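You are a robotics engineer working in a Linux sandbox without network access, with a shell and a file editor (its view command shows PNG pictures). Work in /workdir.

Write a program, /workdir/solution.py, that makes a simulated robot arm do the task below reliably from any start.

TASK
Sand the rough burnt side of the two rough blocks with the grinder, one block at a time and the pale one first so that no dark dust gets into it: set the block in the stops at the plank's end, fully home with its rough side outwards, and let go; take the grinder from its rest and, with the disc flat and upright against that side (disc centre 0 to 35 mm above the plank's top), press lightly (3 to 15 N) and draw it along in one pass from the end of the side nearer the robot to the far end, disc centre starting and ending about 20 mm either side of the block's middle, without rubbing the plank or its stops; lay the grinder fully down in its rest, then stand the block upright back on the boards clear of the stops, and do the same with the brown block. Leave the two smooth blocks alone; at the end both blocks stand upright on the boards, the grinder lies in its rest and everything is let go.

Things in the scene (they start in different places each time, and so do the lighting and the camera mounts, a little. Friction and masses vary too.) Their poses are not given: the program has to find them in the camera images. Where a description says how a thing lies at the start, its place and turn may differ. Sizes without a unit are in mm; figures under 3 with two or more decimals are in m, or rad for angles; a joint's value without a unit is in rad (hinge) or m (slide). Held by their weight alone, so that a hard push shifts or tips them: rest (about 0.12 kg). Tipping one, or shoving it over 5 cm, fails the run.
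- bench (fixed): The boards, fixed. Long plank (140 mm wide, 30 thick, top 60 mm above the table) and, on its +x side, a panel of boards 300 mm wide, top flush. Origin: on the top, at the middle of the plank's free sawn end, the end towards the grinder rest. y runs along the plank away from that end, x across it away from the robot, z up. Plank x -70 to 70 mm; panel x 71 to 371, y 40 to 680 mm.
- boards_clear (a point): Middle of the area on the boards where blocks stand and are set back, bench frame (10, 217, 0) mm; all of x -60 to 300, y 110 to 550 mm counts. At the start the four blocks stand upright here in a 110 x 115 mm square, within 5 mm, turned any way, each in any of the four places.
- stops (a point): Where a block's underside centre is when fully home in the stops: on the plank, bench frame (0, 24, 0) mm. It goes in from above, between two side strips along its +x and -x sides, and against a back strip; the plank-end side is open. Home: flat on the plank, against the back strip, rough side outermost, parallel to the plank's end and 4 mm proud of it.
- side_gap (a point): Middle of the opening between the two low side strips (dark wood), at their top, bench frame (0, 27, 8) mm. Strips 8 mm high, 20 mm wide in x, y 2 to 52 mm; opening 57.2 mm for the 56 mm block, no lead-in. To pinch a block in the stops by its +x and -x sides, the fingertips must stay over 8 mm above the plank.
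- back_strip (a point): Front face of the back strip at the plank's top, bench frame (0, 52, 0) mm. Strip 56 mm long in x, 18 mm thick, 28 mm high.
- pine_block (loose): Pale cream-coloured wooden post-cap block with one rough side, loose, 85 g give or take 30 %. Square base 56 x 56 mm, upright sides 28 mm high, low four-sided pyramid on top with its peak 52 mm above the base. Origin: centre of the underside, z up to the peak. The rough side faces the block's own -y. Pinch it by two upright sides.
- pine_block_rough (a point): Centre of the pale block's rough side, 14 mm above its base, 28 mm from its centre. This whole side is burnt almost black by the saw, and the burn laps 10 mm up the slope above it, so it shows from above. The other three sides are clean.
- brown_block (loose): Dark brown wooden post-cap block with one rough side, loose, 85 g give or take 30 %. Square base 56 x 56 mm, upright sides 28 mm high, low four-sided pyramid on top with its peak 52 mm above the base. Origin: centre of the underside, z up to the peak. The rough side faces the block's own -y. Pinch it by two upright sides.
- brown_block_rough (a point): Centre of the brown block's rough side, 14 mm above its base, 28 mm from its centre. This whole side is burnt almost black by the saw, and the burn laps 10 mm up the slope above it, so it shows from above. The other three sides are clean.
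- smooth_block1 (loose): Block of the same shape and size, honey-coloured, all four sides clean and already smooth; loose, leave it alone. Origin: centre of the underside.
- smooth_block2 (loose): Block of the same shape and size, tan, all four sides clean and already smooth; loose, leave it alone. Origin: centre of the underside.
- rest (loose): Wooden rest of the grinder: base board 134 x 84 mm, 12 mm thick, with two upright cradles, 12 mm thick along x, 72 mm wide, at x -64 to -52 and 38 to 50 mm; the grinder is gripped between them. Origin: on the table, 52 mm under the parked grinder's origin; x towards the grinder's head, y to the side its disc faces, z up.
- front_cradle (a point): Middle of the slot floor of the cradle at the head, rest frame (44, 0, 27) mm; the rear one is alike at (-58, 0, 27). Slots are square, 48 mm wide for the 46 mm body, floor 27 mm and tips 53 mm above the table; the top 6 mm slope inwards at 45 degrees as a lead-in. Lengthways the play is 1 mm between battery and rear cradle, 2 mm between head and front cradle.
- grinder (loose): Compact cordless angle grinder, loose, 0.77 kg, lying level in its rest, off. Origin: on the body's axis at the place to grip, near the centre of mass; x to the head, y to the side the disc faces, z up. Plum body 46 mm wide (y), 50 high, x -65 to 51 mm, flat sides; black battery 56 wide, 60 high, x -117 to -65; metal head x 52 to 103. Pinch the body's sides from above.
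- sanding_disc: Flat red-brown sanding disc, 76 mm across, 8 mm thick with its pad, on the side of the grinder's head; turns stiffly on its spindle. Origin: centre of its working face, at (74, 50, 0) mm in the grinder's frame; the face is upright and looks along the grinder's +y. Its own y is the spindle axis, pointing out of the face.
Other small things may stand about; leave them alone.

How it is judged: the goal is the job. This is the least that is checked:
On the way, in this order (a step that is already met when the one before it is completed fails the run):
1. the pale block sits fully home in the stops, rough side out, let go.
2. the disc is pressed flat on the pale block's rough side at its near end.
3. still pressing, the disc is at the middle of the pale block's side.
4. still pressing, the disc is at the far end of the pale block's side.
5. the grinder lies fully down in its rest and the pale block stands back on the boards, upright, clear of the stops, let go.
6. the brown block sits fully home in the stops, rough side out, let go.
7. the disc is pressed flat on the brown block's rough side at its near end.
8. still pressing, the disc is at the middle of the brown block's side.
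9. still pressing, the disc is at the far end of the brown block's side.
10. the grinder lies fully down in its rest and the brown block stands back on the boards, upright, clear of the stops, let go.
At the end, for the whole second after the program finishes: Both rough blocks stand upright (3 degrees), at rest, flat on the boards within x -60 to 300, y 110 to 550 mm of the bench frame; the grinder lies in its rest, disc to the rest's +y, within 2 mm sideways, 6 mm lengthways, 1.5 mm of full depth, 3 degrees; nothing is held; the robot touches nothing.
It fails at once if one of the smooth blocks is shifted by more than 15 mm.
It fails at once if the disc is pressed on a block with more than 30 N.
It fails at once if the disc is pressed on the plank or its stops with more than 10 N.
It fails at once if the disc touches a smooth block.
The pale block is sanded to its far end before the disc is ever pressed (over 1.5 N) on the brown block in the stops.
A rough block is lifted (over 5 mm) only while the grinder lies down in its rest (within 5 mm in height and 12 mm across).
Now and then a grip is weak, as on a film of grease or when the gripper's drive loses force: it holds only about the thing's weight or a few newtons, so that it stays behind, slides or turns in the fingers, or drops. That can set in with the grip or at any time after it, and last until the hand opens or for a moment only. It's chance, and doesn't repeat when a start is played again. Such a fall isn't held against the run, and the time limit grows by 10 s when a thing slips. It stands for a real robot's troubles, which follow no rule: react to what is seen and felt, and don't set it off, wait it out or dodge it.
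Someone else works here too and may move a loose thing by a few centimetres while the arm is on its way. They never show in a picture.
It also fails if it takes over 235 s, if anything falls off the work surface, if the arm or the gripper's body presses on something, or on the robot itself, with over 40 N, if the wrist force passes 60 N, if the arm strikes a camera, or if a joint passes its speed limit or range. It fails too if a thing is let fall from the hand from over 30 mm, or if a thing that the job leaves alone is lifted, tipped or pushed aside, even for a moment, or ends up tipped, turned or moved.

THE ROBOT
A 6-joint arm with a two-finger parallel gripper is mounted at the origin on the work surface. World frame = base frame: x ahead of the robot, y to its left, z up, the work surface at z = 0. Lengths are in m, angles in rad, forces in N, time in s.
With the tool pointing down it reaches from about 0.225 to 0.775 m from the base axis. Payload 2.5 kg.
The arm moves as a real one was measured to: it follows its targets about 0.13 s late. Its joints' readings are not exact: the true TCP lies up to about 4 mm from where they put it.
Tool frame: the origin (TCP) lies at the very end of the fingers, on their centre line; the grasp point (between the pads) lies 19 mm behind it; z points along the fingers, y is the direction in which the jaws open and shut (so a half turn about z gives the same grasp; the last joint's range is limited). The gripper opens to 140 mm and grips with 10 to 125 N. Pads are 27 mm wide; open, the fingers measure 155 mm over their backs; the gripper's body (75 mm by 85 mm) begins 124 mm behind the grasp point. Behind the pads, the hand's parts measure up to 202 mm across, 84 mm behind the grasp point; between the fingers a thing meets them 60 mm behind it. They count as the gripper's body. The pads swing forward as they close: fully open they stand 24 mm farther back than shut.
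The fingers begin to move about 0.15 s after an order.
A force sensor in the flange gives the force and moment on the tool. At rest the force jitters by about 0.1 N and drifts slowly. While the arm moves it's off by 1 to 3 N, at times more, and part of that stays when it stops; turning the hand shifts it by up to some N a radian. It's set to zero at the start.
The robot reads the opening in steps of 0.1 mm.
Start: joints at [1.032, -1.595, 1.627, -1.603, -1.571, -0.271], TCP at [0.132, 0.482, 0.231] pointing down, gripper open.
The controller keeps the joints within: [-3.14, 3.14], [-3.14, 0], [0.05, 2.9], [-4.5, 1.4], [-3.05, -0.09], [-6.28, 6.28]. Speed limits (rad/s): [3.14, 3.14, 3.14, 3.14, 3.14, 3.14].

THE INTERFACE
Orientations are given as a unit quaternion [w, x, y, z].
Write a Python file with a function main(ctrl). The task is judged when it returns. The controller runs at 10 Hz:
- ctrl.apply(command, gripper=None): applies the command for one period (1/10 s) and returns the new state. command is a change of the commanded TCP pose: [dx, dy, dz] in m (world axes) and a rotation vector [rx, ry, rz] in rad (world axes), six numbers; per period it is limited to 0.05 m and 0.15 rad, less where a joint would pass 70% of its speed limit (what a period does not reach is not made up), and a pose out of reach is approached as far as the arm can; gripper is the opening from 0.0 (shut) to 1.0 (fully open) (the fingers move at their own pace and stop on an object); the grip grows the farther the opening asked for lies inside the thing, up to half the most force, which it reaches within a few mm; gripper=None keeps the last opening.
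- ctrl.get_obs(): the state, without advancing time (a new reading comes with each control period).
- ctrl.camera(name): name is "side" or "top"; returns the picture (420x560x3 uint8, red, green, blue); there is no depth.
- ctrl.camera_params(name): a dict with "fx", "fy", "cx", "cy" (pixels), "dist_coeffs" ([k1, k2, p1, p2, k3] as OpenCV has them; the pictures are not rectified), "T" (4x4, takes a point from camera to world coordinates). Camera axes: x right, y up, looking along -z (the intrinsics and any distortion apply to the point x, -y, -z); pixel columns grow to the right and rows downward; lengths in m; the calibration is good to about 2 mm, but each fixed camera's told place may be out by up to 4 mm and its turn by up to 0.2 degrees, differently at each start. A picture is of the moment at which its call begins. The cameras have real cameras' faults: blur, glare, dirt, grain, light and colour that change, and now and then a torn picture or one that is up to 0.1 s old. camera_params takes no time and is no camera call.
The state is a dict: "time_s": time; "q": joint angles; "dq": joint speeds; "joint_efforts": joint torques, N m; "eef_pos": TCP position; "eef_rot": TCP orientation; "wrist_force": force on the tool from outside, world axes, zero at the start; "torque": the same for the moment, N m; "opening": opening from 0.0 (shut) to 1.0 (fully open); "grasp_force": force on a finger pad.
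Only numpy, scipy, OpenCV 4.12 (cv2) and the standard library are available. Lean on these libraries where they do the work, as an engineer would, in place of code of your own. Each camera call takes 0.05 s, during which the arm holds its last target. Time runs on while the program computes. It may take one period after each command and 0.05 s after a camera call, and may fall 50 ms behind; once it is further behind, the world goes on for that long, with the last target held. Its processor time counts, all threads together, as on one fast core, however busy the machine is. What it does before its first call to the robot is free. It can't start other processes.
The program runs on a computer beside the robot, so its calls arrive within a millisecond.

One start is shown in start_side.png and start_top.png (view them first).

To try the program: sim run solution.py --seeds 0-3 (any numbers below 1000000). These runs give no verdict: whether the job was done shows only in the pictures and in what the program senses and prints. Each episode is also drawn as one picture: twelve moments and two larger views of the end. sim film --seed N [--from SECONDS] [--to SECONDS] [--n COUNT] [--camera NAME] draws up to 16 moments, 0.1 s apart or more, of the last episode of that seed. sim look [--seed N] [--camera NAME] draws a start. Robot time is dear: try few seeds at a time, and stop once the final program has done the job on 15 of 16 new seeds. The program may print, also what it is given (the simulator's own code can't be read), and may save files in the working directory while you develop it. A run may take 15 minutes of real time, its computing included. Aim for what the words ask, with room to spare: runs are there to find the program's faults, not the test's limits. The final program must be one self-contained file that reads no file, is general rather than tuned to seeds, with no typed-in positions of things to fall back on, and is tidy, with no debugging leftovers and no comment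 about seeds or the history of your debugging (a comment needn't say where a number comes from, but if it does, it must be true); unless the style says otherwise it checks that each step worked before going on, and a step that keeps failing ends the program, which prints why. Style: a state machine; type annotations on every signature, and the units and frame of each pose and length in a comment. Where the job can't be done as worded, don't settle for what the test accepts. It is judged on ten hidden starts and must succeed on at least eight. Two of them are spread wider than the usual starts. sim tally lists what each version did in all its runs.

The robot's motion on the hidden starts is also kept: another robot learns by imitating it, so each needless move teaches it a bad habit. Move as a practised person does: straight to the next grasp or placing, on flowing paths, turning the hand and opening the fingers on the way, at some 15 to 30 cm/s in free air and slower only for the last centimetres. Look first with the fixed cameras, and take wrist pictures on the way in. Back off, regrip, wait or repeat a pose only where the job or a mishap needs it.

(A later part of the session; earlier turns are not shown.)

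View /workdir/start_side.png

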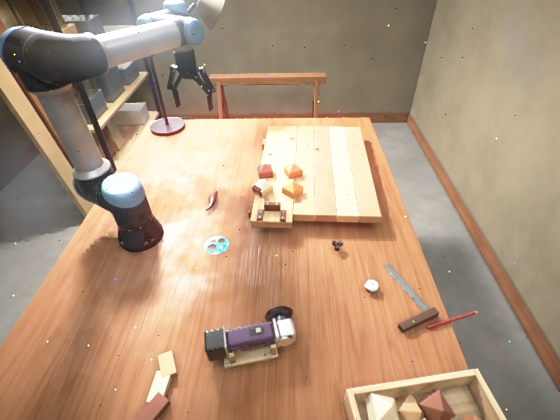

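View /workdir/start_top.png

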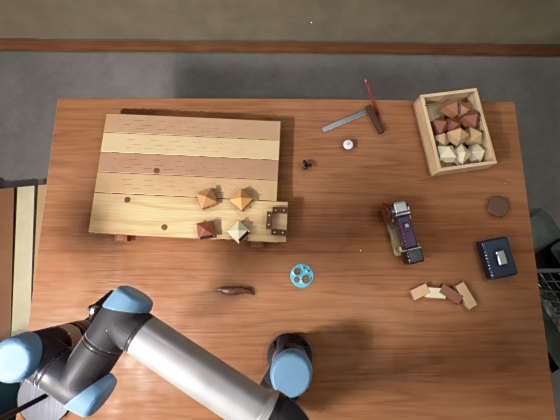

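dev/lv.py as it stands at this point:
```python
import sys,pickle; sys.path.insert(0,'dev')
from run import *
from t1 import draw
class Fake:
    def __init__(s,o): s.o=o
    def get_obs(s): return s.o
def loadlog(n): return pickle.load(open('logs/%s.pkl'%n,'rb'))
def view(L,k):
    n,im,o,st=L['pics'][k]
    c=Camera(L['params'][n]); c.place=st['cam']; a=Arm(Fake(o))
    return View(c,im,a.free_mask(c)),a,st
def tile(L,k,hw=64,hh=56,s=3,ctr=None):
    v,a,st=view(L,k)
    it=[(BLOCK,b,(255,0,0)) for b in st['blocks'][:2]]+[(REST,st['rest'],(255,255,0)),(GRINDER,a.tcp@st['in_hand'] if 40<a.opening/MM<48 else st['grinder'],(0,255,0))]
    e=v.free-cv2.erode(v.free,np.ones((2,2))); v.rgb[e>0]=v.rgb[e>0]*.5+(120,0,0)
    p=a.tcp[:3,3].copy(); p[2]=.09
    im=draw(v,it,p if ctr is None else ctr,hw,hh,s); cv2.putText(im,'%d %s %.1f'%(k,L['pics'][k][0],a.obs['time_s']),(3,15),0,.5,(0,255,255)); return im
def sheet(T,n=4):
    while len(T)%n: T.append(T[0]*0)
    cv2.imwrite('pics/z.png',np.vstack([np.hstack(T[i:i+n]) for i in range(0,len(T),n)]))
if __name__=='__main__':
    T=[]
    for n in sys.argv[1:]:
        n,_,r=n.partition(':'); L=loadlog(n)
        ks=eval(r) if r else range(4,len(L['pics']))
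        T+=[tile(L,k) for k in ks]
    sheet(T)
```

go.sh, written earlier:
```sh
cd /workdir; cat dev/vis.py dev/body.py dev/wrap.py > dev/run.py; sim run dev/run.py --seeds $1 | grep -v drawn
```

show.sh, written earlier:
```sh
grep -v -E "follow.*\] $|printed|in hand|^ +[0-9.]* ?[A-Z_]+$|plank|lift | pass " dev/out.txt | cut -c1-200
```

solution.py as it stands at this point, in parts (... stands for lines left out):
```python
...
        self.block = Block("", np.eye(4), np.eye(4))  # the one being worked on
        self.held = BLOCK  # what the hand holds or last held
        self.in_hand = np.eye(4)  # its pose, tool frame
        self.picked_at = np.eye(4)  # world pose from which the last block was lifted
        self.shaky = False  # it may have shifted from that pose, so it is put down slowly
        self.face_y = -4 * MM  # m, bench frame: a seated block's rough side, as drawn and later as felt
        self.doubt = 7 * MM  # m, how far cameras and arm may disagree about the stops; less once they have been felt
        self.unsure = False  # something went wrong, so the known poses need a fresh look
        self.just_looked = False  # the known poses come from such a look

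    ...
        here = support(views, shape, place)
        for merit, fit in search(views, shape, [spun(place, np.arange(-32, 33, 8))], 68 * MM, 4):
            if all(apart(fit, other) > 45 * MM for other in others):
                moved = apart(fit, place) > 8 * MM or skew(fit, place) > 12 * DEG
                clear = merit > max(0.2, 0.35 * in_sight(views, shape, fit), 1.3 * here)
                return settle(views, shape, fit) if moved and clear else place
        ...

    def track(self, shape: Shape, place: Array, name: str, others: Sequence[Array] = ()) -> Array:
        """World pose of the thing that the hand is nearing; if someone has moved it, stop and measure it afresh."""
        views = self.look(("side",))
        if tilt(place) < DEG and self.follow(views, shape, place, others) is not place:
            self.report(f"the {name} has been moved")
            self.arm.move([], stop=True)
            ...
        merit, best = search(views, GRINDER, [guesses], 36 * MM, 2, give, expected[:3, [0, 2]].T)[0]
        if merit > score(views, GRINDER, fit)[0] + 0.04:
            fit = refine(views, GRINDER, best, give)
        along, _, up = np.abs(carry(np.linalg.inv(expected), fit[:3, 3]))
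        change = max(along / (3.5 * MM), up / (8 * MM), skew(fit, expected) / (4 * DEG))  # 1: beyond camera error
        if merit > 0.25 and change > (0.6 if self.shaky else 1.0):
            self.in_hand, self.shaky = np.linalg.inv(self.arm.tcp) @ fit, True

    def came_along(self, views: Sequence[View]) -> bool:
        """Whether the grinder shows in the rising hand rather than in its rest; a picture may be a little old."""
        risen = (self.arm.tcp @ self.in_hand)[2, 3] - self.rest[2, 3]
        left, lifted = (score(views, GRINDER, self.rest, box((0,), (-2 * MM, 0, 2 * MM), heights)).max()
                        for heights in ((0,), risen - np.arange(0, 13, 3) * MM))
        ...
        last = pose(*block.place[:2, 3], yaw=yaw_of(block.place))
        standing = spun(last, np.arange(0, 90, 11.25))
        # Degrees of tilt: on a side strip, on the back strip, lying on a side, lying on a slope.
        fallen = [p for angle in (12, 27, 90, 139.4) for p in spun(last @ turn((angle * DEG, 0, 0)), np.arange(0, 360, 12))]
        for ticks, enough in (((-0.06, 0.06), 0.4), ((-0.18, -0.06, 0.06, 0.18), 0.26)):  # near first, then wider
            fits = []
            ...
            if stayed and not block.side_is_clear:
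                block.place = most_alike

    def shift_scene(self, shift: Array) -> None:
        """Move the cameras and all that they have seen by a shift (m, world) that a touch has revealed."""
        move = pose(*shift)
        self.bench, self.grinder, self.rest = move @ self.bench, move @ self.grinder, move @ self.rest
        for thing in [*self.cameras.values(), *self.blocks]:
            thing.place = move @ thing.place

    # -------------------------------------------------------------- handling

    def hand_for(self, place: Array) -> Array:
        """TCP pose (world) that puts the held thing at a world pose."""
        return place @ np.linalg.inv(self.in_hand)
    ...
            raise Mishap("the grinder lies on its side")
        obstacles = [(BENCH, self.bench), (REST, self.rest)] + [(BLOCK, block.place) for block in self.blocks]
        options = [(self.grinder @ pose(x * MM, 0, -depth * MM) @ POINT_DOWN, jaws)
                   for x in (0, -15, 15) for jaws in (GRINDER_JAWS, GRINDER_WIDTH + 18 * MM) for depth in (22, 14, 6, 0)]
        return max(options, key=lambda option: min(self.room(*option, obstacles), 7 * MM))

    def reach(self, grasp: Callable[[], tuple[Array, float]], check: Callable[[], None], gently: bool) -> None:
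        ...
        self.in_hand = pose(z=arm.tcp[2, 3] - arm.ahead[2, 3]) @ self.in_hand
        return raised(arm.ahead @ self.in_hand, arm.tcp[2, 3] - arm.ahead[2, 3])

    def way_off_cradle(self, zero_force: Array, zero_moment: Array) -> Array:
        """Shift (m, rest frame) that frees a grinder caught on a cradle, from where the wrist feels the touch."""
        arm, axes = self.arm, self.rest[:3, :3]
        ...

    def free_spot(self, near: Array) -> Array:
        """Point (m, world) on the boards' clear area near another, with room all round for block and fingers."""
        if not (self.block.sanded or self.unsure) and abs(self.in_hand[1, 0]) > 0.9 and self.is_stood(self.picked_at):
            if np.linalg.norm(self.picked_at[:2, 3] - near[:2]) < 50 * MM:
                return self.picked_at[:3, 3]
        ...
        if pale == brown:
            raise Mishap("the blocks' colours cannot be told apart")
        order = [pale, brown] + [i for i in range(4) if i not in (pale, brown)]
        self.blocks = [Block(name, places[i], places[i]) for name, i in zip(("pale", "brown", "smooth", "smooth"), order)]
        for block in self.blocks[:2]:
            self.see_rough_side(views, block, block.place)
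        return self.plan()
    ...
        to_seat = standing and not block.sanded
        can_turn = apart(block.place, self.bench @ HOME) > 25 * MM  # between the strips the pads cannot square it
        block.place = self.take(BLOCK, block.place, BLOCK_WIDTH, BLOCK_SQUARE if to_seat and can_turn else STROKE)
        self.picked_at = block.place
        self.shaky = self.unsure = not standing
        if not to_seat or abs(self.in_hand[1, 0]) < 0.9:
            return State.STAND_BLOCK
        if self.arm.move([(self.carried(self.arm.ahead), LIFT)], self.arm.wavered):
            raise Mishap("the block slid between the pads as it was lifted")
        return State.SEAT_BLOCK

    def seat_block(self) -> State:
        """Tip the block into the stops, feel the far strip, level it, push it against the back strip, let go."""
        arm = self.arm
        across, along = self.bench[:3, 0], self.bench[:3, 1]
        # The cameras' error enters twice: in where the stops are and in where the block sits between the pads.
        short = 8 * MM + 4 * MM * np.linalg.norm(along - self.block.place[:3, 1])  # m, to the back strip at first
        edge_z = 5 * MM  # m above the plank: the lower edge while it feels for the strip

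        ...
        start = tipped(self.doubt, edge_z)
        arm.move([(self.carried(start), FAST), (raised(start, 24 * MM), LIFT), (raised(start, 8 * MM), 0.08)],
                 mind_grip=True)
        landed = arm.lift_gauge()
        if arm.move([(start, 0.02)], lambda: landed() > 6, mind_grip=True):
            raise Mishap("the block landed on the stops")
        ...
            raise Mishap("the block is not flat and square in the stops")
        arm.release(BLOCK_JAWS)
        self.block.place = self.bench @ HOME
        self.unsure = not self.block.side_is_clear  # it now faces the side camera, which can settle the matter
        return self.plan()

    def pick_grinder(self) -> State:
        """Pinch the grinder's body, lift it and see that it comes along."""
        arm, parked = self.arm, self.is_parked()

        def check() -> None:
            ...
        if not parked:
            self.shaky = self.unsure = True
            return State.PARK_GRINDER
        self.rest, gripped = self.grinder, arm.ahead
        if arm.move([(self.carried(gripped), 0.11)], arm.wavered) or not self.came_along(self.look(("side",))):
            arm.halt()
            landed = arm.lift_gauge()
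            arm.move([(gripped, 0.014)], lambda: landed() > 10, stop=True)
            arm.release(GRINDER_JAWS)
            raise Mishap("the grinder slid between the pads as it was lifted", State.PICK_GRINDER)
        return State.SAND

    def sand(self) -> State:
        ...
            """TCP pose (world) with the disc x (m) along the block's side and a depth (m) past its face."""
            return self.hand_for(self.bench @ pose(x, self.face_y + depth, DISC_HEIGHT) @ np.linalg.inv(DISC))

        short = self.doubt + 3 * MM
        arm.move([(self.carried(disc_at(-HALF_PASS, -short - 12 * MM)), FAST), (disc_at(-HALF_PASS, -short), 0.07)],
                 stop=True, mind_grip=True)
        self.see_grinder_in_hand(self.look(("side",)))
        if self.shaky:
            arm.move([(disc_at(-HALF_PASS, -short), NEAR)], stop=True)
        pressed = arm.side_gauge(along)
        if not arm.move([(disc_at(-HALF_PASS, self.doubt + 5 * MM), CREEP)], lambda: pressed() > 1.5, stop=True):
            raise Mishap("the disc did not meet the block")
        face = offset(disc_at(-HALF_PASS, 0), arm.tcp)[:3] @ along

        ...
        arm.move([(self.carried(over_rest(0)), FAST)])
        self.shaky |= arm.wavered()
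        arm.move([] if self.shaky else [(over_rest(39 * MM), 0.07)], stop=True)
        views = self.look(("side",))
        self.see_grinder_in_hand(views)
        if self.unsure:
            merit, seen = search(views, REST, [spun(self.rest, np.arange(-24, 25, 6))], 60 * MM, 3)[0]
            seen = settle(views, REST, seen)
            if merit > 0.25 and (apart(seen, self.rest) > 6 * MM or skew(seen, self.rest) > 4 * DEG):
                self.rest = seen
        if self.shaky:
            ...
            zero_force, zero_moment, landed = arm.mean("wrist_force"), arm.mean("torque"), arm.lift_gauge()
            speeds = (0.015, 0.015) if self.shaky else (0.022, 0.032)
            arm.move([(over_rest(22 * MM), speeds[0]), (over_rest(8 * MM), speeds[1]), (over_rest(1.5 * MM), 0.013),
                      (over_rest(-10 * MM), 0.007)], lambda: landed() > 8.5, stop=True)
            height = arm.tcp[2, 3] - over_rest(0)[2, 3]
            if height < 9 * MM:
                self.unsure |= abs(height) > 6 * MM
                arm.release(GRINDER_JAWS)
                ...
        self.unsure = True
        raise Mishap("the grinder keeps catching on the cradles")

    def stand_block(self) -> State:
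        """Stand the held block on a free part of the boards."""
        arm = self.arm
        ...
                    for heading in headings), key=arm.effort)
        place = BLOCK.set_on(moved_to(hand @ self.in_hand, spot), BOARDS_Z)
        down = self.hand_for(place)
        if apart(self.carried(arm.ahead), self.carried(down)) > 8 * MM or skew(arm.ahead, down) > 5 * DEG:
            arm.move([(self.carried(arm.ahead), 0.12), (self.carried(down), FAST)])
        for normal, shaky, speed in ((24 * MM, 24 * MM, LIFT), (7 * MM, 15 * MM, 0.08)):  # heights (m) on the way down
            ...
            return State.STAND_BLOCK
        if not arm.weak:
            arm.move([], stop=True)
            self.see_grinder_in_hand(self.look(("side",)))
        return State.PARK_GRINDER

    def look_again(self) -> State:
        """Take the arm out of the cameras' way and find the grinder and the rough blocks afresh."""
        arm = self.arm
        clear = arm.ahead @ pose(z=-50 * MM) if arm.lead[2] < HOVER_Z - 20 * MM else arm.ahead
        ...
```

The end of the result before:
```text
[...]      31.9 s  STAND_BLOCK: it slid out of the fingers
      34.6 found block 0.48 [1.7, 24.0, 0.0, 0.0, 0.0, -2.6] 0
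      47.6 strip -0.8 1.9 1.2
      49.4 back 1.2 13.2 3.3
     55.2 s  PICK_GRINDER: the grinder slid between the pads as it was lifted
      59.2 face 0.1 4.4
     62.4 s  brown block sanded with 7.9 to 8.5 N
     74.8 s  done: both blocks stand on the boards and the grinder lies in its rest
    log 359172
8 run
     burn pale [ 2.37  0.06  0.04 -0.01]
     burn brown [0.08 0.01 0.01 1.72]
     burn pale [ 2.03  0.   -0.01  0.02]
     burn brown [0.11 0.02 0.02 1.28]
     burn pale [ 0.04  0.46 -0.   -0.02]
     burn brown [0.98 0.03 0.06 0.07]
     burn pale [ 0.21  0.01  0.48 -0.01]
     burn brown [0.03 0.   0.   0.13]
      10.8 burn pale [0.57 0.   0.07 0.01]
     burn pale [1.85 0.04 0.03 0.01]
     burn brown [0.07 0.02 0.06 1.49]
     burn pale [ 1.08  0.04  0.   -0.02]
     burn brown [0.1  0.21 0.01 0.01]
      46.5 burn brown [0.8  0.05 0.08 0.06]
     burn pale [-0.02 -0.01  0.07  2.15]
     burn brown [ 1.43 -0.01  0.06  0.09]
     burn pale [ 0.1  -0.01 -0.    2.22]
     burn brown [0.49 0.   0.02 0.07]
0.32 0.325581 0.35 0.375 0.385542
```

```bash
cd /workdir; cat > dev/t9.py <<'E'
from lv import *
import glob,re
txt=open('dev/out.txt').read()
faces={}
for blk in txt.split('seed ')[1:]:
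    m=re.search(r'log (\d+)',blk); f=re.search(r'face (\S+)',blk); s=re.search(r'strip (\S+)',blk)
    if m: faces[m[1]]=(float(f[1]),float(s[1]))
faces.update({'346453':(4.5,2.6),'117191':(3.2,5.8),'782508':(3.3,4.7),'148459':(5.7,3.7),'555845':(2,1.9),'052598':(-1.2,4),'944080':(.9,4.1),'749179':(1.2,3),'753980':(-1,5.1),'614262':(-2.8,4.3),'858726':(.4,2.6)})
R=[]
for n,(f,s) in faces.items():
    L=loadlog(n); k=next(i for i,p in enumerate(L['pics']) if i>3 and p[0]=='side')
    d=(L['pics'][k][3]['cam'][:3,3]-L['params']['side']['T'][:3,3])/MM
    r=[np.nan]*2; ih=np.nan
    for k in range(5,len(L['pics'])-1):
        o=L['pics'][k][2]
        if L['pics'][k][0]=='top' and 44<o['opening']*140<47 and o['grasp_force']>40:
            j=k+1; V=[view(L,k)[0],view(L,j)[0]]; v,a,st=view(L,j)
            r=off(st['rest'],search(V,REST,[[st['rest']]],.016,1)[0][1])[:2]
            e=a.tcp@st['in_hand']; ih=off(e,search([v],GRINDER,[[e]],.016,1,SHIFT)[0][1])[1]; break
    R.append((f,s,d[0],d[1],r[0],r[1],ih)); print(n,np.round(R[-1],1))
R=np.array(R); R=R[~np.isnan(R).any(1)]; print(R.mean(0).round(1),R.std(0).round(1)); print(np.corrcoef(R.T).round(2))
E
python3 dev/t9.py; python3 dev/lv.py "073593:range(4,20)"
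```

View /workdir/pics/z.png

```text
651220 [ 7.7  4.6 -0.8 -0.1 -0.6 -2.7 -3.8]
555151 [ 2.6  2.9 -0.2  2.3 -0.8  0.4 -0.6]
864423 [ 3.3  0.9  1.   5.8 -0.9  1.   0.4]
073593 [-7.7  6.1  2.5 -0.8 -1.   5.9  7.8]
364560 [ 2.4  7.3  0.3  1.6 -0.7  1.7  2.3]
458242 [-0.1  1.4  2.9  4.9 -0.1  1.3  3.6]
733952 [ 6.5  2.  -0.9  1.8 -0.6 -1.4 -3.3]
359172 [ 5.4  4.8  1.1 -1.3  0.   0.4 -2. ]
346453 [ 4.5  2.6 -0.6  1.2  0.2  0.3 -0.5]
117191 [ 3.2  5.8 -0.5 -0.  -0.2  0.5 -1.1]
782508 [ 3.3  4.7  0.  -0.4 -0.8  0.7  0.1]
148459 [  5.7   3.7   0.3   2.9 -11.5  17.4  -1.6]
555845 [ 2.   1.9  2.3  0.9 -0.5  0.1  0.6]
052598 [-1.2  4.  -1.8  6.  -1.   1.5  4.4]
944080 [ 0.9  4.1 -0.6  0.2  0.7  1.5  0.8]
749179 [ 1.2  3.  -1.8 -1.2 -0.6  0.4  1.9]
753980 [-1.   5.1 -2.8 -1.3 -0.6  0.7 -0.5]
614262 [-2.8  4.3  0.3 -4.  -0.4  4.9  1.7]
858726 [ 0.4  2.6  3.7  0.1 -0.6  0.3  1.2]
[ 1.9  3.8  0.2  1.  -1.1  1.8  0.6] [3.5 1.6 1.7 2.5 2.5 4.1 2.7]
[[ 1.   -0.23 -0.23  0.17 -0.21 -0.15 -0.89]
 [-0.23  1.   -0.24 -0.47 -0.    0.14  0.17]
 [-0.23 -0.24  1.    0.09 -0.01  0.13  0.34]
 [ 0.17 -0.47  0.09  1.   -0.21  0.07  0.12]
 [-0.21 -0.   -0.01 -0.21  1.   -0.89  0.15]
 [-0.15  0.14  0.13  0.07 -0.89  1.    0.18]
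 [-0.89  0.17  0.34  0.12  0.15  0.18  1.  ]]
```

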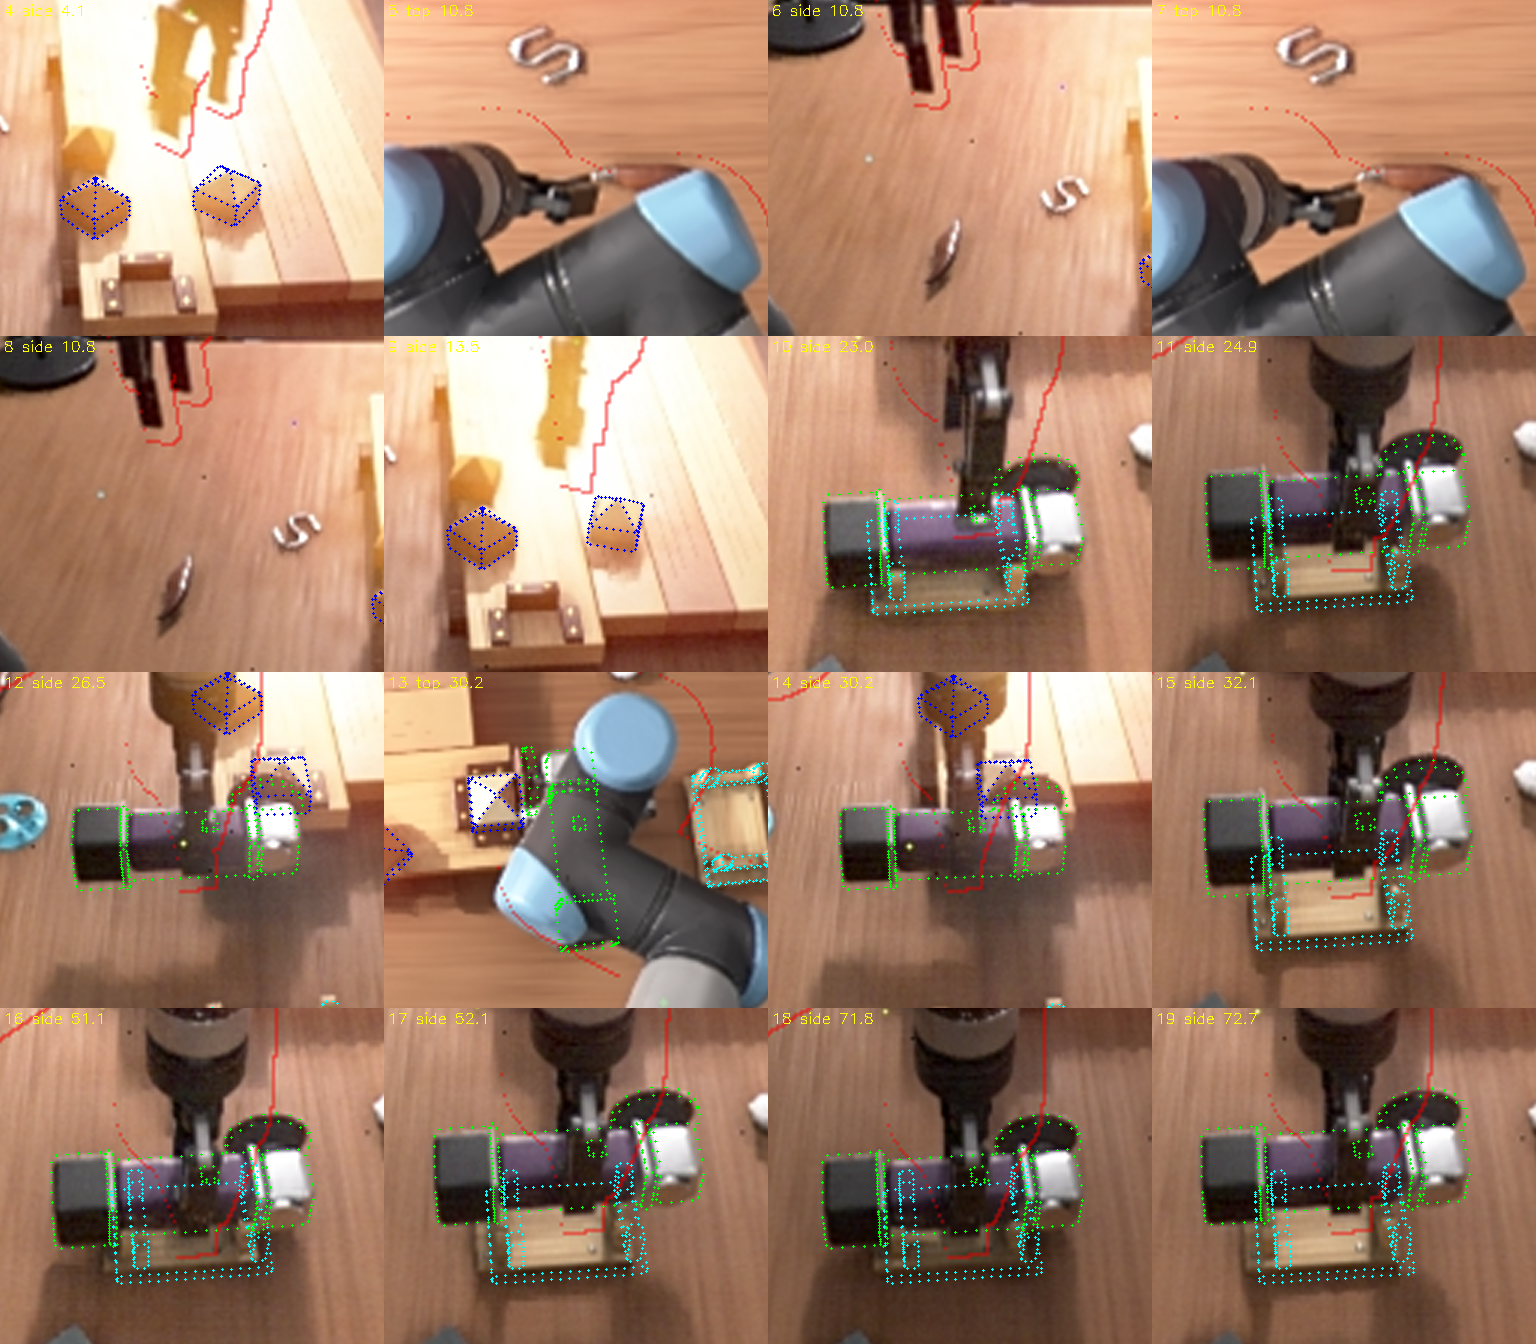

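```bash
cd /workdir; python3 - <<'E'
s=open('dev/body.py').read()
def rep(a,b):
    global s
    assert s.count(a)==1,(s.count(a),a)
    s=s.replace(a,b)
def between(a,b,new):
    global s
    i=s.index(a); j=s.index(b,i); s=s[:i]+new+s[j:]

between("        along, _, up = np.abs(","    def came_along",'''        along, _, up = carry(np.linalg.inv(expected), fit[:3, 3])
        # Relative to what camera error can explain. One camera cannot tell up from away, but things only slide down.
        change = max(abs(along) / (3.5 * MM), -up / (9 * MM), skew(fit, expected) / (4 * DEG))
        if merit > 0.25 and change > (0.6 if self.shaky else 1.0):
            dbg('in-hand pose changed', off(expected, fit))
            self.in_hand, self.shaky = np.linalg.inv(self.arm.tcp) @ raised(fit, -max(up, 0.0)), True

    def align_on_grinder(self, views: Sequence[View]) -> None:
        """The jaws centre the grinder, so where it shows sideways of them is the cameras' error: take that out."""
        expected = self.arm.tcp @ self.in_hand
        merit, seen = search(views, GRINDER, [[expected]], 12 * MM, 1, SHIFT)[0]
        sideways = expected[:3, 1]
        dbg('align', round(merit, 2), off(expected, seen))
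        if merit > 0.3:
            self.shift_scene(sideways * (offset(seen, expected)[:3] @ sideways))
            self.aligned = True

''')
between("    def shift_scene(","    # -------------------------------------------------------------- handling",'''    def shift_scene(self, shift: Array) -> None:
        """Correct the cameras, and all that is known only through them, by a shift (m, world)."""
        move = pose(*shift)
        self.bench = move @ self.bench
        if self.held is not GRINDER:
            self.grinder, self.rest = move @ self.grinder, move @ self.rest
        for thing in [*self.cameras.values(), *self.blocks]:
            thing.place = move @ thing.place

''')
rep("        self.unsure = False  # something","        self.aligned = False  # whether the cameras' error along the plank has been taken out\n        self.unsure = False  # something")
rep('''        self.see_grinder_in_hand(self.look(("side",)))
        if self.shaky:
            arm.move([(disc_at(-HALF_PASS, -short), NEAR)], stop=True)
        pressed = arm.side_gauge(along)
        if not arm.move([(disc_at(-HALF_PASS, self.doubt + 5 * MM), CREEP)], lambda: pressed() > 1.5, stop=True):
''','''        views = self.look(("side",))
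        if not self.aligned:
            self.align_on_grinder(views)
        self.see_grinder_in_hand(views)
        if self.shaky:
            arm.move([(disc_at(-HALF_PASS, -short), NEAR)], stop=True)
        pressed = arm.side_gauge(along)
        legs = [(disc_at(-HALF_PASS, self.doubt + 5 * MM), CREEP)]
        if self.aligned and offset(arm.ahead, disc_at(-HALF_PASS, -6 * MM))[:3] @ along > 2 * MM:
            legs.insert(0, (disc_at(-HALF_PASS, -6 * MM), 0.025))
        if not arm.move(legs, lambda: pressed() > 1.5, stop=True):
''')
rep("short = self.doubt + 3 * MM","short = 2 * self.doubt + MM  # m, from the disc to the block at first")
rep("short = 8 * MM + 4 * MM * np.linalg.norm(along - self.block.place[:3, 1])  # m, to the back strip at first","short = 8 * MM + self.doubt * np.linalg.norm(along - self.block.place[:3, 1])  # m, to the back strip at first")
rep('''        self.unsure = not self.block.side_is_clear  # it now faces the side camera, which can settle the matter
''','''        if not self.block.side_is_clear:  # the burn should now face the side camera
            views = self.look(("side",))
            self.unsure = burn(views, search(views, BLOCK, [[self.block.place]], 12 * MM, 1, SHIFT)[0][1]) < 0.25
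            dbg('side check', self.unsure)
''')
# parking
rep('''(over_rest(-10 * MM), 0.007)], lambda: landed() > 8.5, stop=True)''','''(over_rest(-(8 if arm.weak else 16) * MM), 0.007)], lambda: landed() > 8.5, stop=True)''')
between("            if height < 9 * MM:","    def stand_block",'''            if height < 14 * MM:  # the cradles' tips stop it at 20 mm or more
                break
            self.shaky = True
            trim += self.way_off_cradle(zero_force, zero_moment)
            arm.move([(raised(arm.ahead, 5 * MM), NEAR), (over_rest(height + 4 * MM), 0.02)], stop=True)
        else:
            self.unsure = True
            raise Mishap("the grinder keeps catching on the cradles")
        self.unsure |= abs(height) > 6 * MM
        arm.release(GRINDER_JAWS)
        self.grinder = self.rest = self.rest @ pose(*(trim - PLAY_MIDDLE))
        return self.plan()

''')
rep("if merit > 0.25 and (apart(seen, self.rest) > 6 * MM or skew(seen, self.rest) > 4 * DEG):","knocked = apart(seen, self.rest) > (6 if self.aligned else 11) * MM or skew(seen, self.rest) > 4 * DEG\n            if merit > 0.25 and knocked:")
rep("moved = apart(fit, place) > 8 * MM or","moved = apart(fit, place) > 10 * MM or")
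# lifting
rep('''    def way_off_cradle(''','''    def lift_off(self, speed: float, resume: State, came_along: Callable[[], bool] = lambda: True) -> None:
        """Lift the held thing (m/s) to its carrying height; if it slides, set it back and let go for a new grip."""
        arm = self.arm
        gripped = arm.ahead
        if arm.move([(self.carried(gripped), speed)], arm.wavered) or not came_along():
            arm.halt()
            landed = arm.lift_gauge()
            arm.move([(gripped, 0.014)], lambda: landed() > (10 if self.held is GRINDER else 5), stop=True)
            arm.release(GRINDER_JAWS if self.held is GRINDER else BLOCK_JAWS)
            raise Mishap("it slid between the pads as it was lifted", resume)

    def way_off_cradle(''')
between("        self.rest, gripped = self.grinder, arm.ahead","        return State.SAND",'''        self.rest = self.grinder
        self.lift_off(0.11, State.PICK_GRINDER, self.came_along)
''')
rep("arm, parked = self.arm, self.is_parked()","parked = self.is_parked()")
rep("    def came_along(self, views: Sequence[View]) -> bool:","    def came_along(self) -> bool:")
rep("        risen = (self.arm.tcp @","        views = self.look((\"side\",))\n        risen = (self.arm.tcp @")
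between("        self.picked_at = block.place","    def seat_block",'''        self.shaky = self.unsure = not standing
        if standing:
            self.lift_off(LIFT if can_turn else 0.12, State.PICK_BLOCK)
        return State.SEAT_BLOCK if to_seat and abs(self.in_hand[1, 0]) > 0.9 else State.STAND_BLOCK

''')
rep("        self.picked_at = np.eye(4)  # world pose from which the last block was lifted\n","")
between("        if not (self.block.sanded or self.unsure) and abs","        leaning =","")
between("        if apart(self.carried(arm.ahead), self.carried(down))","        landed = arm.lift_gauge()",'''        arm.move([(self.carried(arm.ahead), 0.12), (self.carried(down), FAST), (raised(down, 24 * MM), LIFT)])
        self.shaky |= arm.wavered()
        arm.move([(raised(down, 15 * MM if self.shaky else 7 * MM), 0.08)])
        self.shaky |= arm.wavered()
''')
rep('''        fallen = [p for angle in (12, 27, 90, 139.4) for p in spun(last @ turn((angle * DEG, 0, 0)), np.arange(0, 360, 12))]''','''        fallen = [posture for angle in (12, 27, 90, 139.4)
                  for posture in spun(last @ turn((angle * DEG, 0, 0)), np.arange(0, 360, 12))]''')
rep('''                   for x in (0, -15, 15) for jaws in (GRINDER_JAWS, GRINDER_WIDTH + 18 * MM) for depth in (22, 14, 6, 0)]''','''                   for x in (0, -15, 15) for jaws in (GRINDER_JAWS, GRINDER_WIDTH + 18 * MM)
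                   for depth in (22, 14, 6, 0)]''')
rep('''        self.blocks = [Block(name, places[i], places[i]) for name, i in zip(("pale", "brown", "smooth", "smooth"), order)]''','''        self.blocks = [Block(name, places[i], places[i])
                       for name, i in zip(("pale", "brown", "smooth", "smooth"), order)]''')
open('dev/body.py','w').write(s)
E
sed -i 's/^grep -v -E "follow/grep -v -E "burn|follow/' dev/show.sh; sh dev/go.sh 103,105,100,108 > dev/out.txt; sh dev/show.sh
```

```text
seed 103: ran (77.23 s, 1.48 s of it while the program computed)
  peaks (forces smoothed over 0.04 s; joint_speed as a share of its limit): {'wrist_N': 12.43, 'joint_speed': 0.54}
      6.1 s  PICK_BLOCK: it slid between the pads as it was lifted
      11.4 strip 6.1 4.3 2.0
      13.1 back -8.3 20.7 7.8
     13.4 s  SEAT_BLOCK: the block is not flat and square in the stops
      16.5 stood [0.1, -0.2, -1.7, 0.0, 0.0, -0.0] 10.8
      20.5 strip -0.2 2.9 0.1
      21.2 back -8.2 8.0 4.8
      27.9 align 0.49 [-0.3, 8.6, -0.0, 0.0, 0.0, 0.0]
      28.9 face 1.0 7.1
     32.1 s  pale block sanded with 7.6 to 9.3 N
      36.3 parked [-0.0, 0.0, -0.1, 0.0, -0.0, -0.0] 13.0
      42.4 stood [-0.0, 0.0, -0.1, -0.0, -0.0, -0.0] 8.5
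      47.9 strip 0.1 2.9 1.7
      49.3 back -1.4 10.1 3.8
      50.1 side check True
      52.8 found block 0.43 [0.6, 23.6, 0.0, 0.0, 0.0, 0.2] 0
      60.8 face -0.3 1.9
     64.0 s  brown block sanded with 7.4 to 7.9 N
      68.3 parked [-0.1, -0.1, 0.1, 0.0, -0.0, -0.0] 12.5
      74.6 stood [0.0, 0.1, -0.3, -0.0, -0.0, -0.0] 7.8
     75.8 s  done: both blocks stand on the boards and the grinder lies in its rest
    log 073593
seed 105: ran (64.81 s, 1.16 s of it while the program computed)
  peaks (forces smoothed over 0.04 s; joint_speed as a share of its limit): {'wrist_N': 14.24, 'joint_speed': 0.49}
      7.9 strip 1.5 7.2 2.5
      9.4 back -0.4 11.7 4.5
     14.7 s  PICK_GRINDER: it slid between the pads as it was lifted
      17.1 align 0.43 [1.4, 4.4, -0.0, 0.0, 0.0, 0.0]
      18.7 face 4.5 6.2
     21.9 s  pale block sanded with 7.8 to 8.8 N
      25.6 parked [-0.1, -0.1, 0.1, 0.0, -0.0, 0.0] 14.2
     30.1 s  PICK_BLOCK: it slid between the pads as it was lifted
      33.6 stood [0.0, 0.1, -0.3, -0.0, -0.0, -0.0] 7.9
      40.1 strip -0.1 4.4 1.1
      42.3 back 6.8 12.7 3.8
      43.1 side check False
      49.2 face -0.3 1.8
     52.4 s  brown block sanded with 7.3 to 8.2 N
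      56.2 parked [-0.1, -0.1, 0.1, 0.0, -0.0, -0.0] 13.3
      62.2 stood [-0.0, 0.1, -0.1, -0.0, -0.0, 0.0] 9.5
     63.4 s  done: both blocks stand on the boards and the grinder lies in its rest
    log 458242
seed 100: ran (60.29 s, 0.99 s of it while the program computed)
  peaks (forces smoothed over 0.04 s; joint_speed as a share of its limit): {'wrist_N': 15.67, 'joint_speed': 0.49}
      8.0 strip 4.6 7.2 1.6
      9.8 back 2.7 12.5 8.8
      15.6 align 0.37 [0.3, -2.3, 0.0, 0.0, 0.0, 0.0]
      17.5 face 5.6 5.4
     20.7 s  pale block sanded with 7.9 to 8.4 N
      24.6 parked [-0.1, -0.1, 0.1, 0.0, -0.0, -0.0] 15.0
      30.8 stood [0.0, 0.1, -0.3, -0.0, 0.0, -0.0] 7.9
      36.1 strip 0.1 2.8 0.6
      38.0 back 3.2 10.0 9.7
      44.7 face 0.0 6.3
     47.9 s  brown block sanded with 7.9 to 8.7 N
      51.8 parked [-0.0, -0.0, -0.0, 0.0, -0.0, -0.0] 17.9
      57.7 stood [0.0, 0.0, -0.0, -0.0, 0.0, -0.0] 6.9
     58.9 s  done: both blocks stand on the boards and the grinder lies in its rest
    log 651220
seed 108: ran (63.67 s, 0.77 s of it while the program computed)
  peaks (forces smoothed over 0.04 s; joint_speed as a share of its limit): {'wrist_N': 11.96, 'joint_speed': 0.55}
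      7.3 strip 2.0 2.2 0.6
      9.0 back -2.2 14.4 9.2
      14.8 align 0.43 [-0.7, 2.5, -0.0, 0.0, 0.0, 0.0]
      16.2 face 1.6 4.3
     19.4 s  pale block sanded with 7.7 to 8.2 N
      23.4 parked [0.0, 0.0, -0.0, -0.0, -0.0, 0.0] 15.3
     27.8 s  PICK_BLOCK: it slid between the pads as it was lifted
      31.3 stood [-0.0, 0.1, -0.3, -0.0, -0.0, 0.0] 9.5
     35.2 s  PICK_BLOCK: it slid between the pads as it was lifted
      38.8 strip -0.1 4.6 0.3
      40.5 back 0.9 11.2 8.2
      47.5 face 0.2 5.4
     50.7 s  brown block sanded with 7.7 to 8.7 N
      54.7 parked [0.0, 0.1, -0.0, -0.0, -0.0, 0.0] 14.7
      61.1 stood [-0.0, 0.2, -0.2, -0.0, 0.0, 0.0] 8.4
     62.3 s  done: both blocks stand on the boards and the grinder lies in its rest
    log 630787
4 run
```

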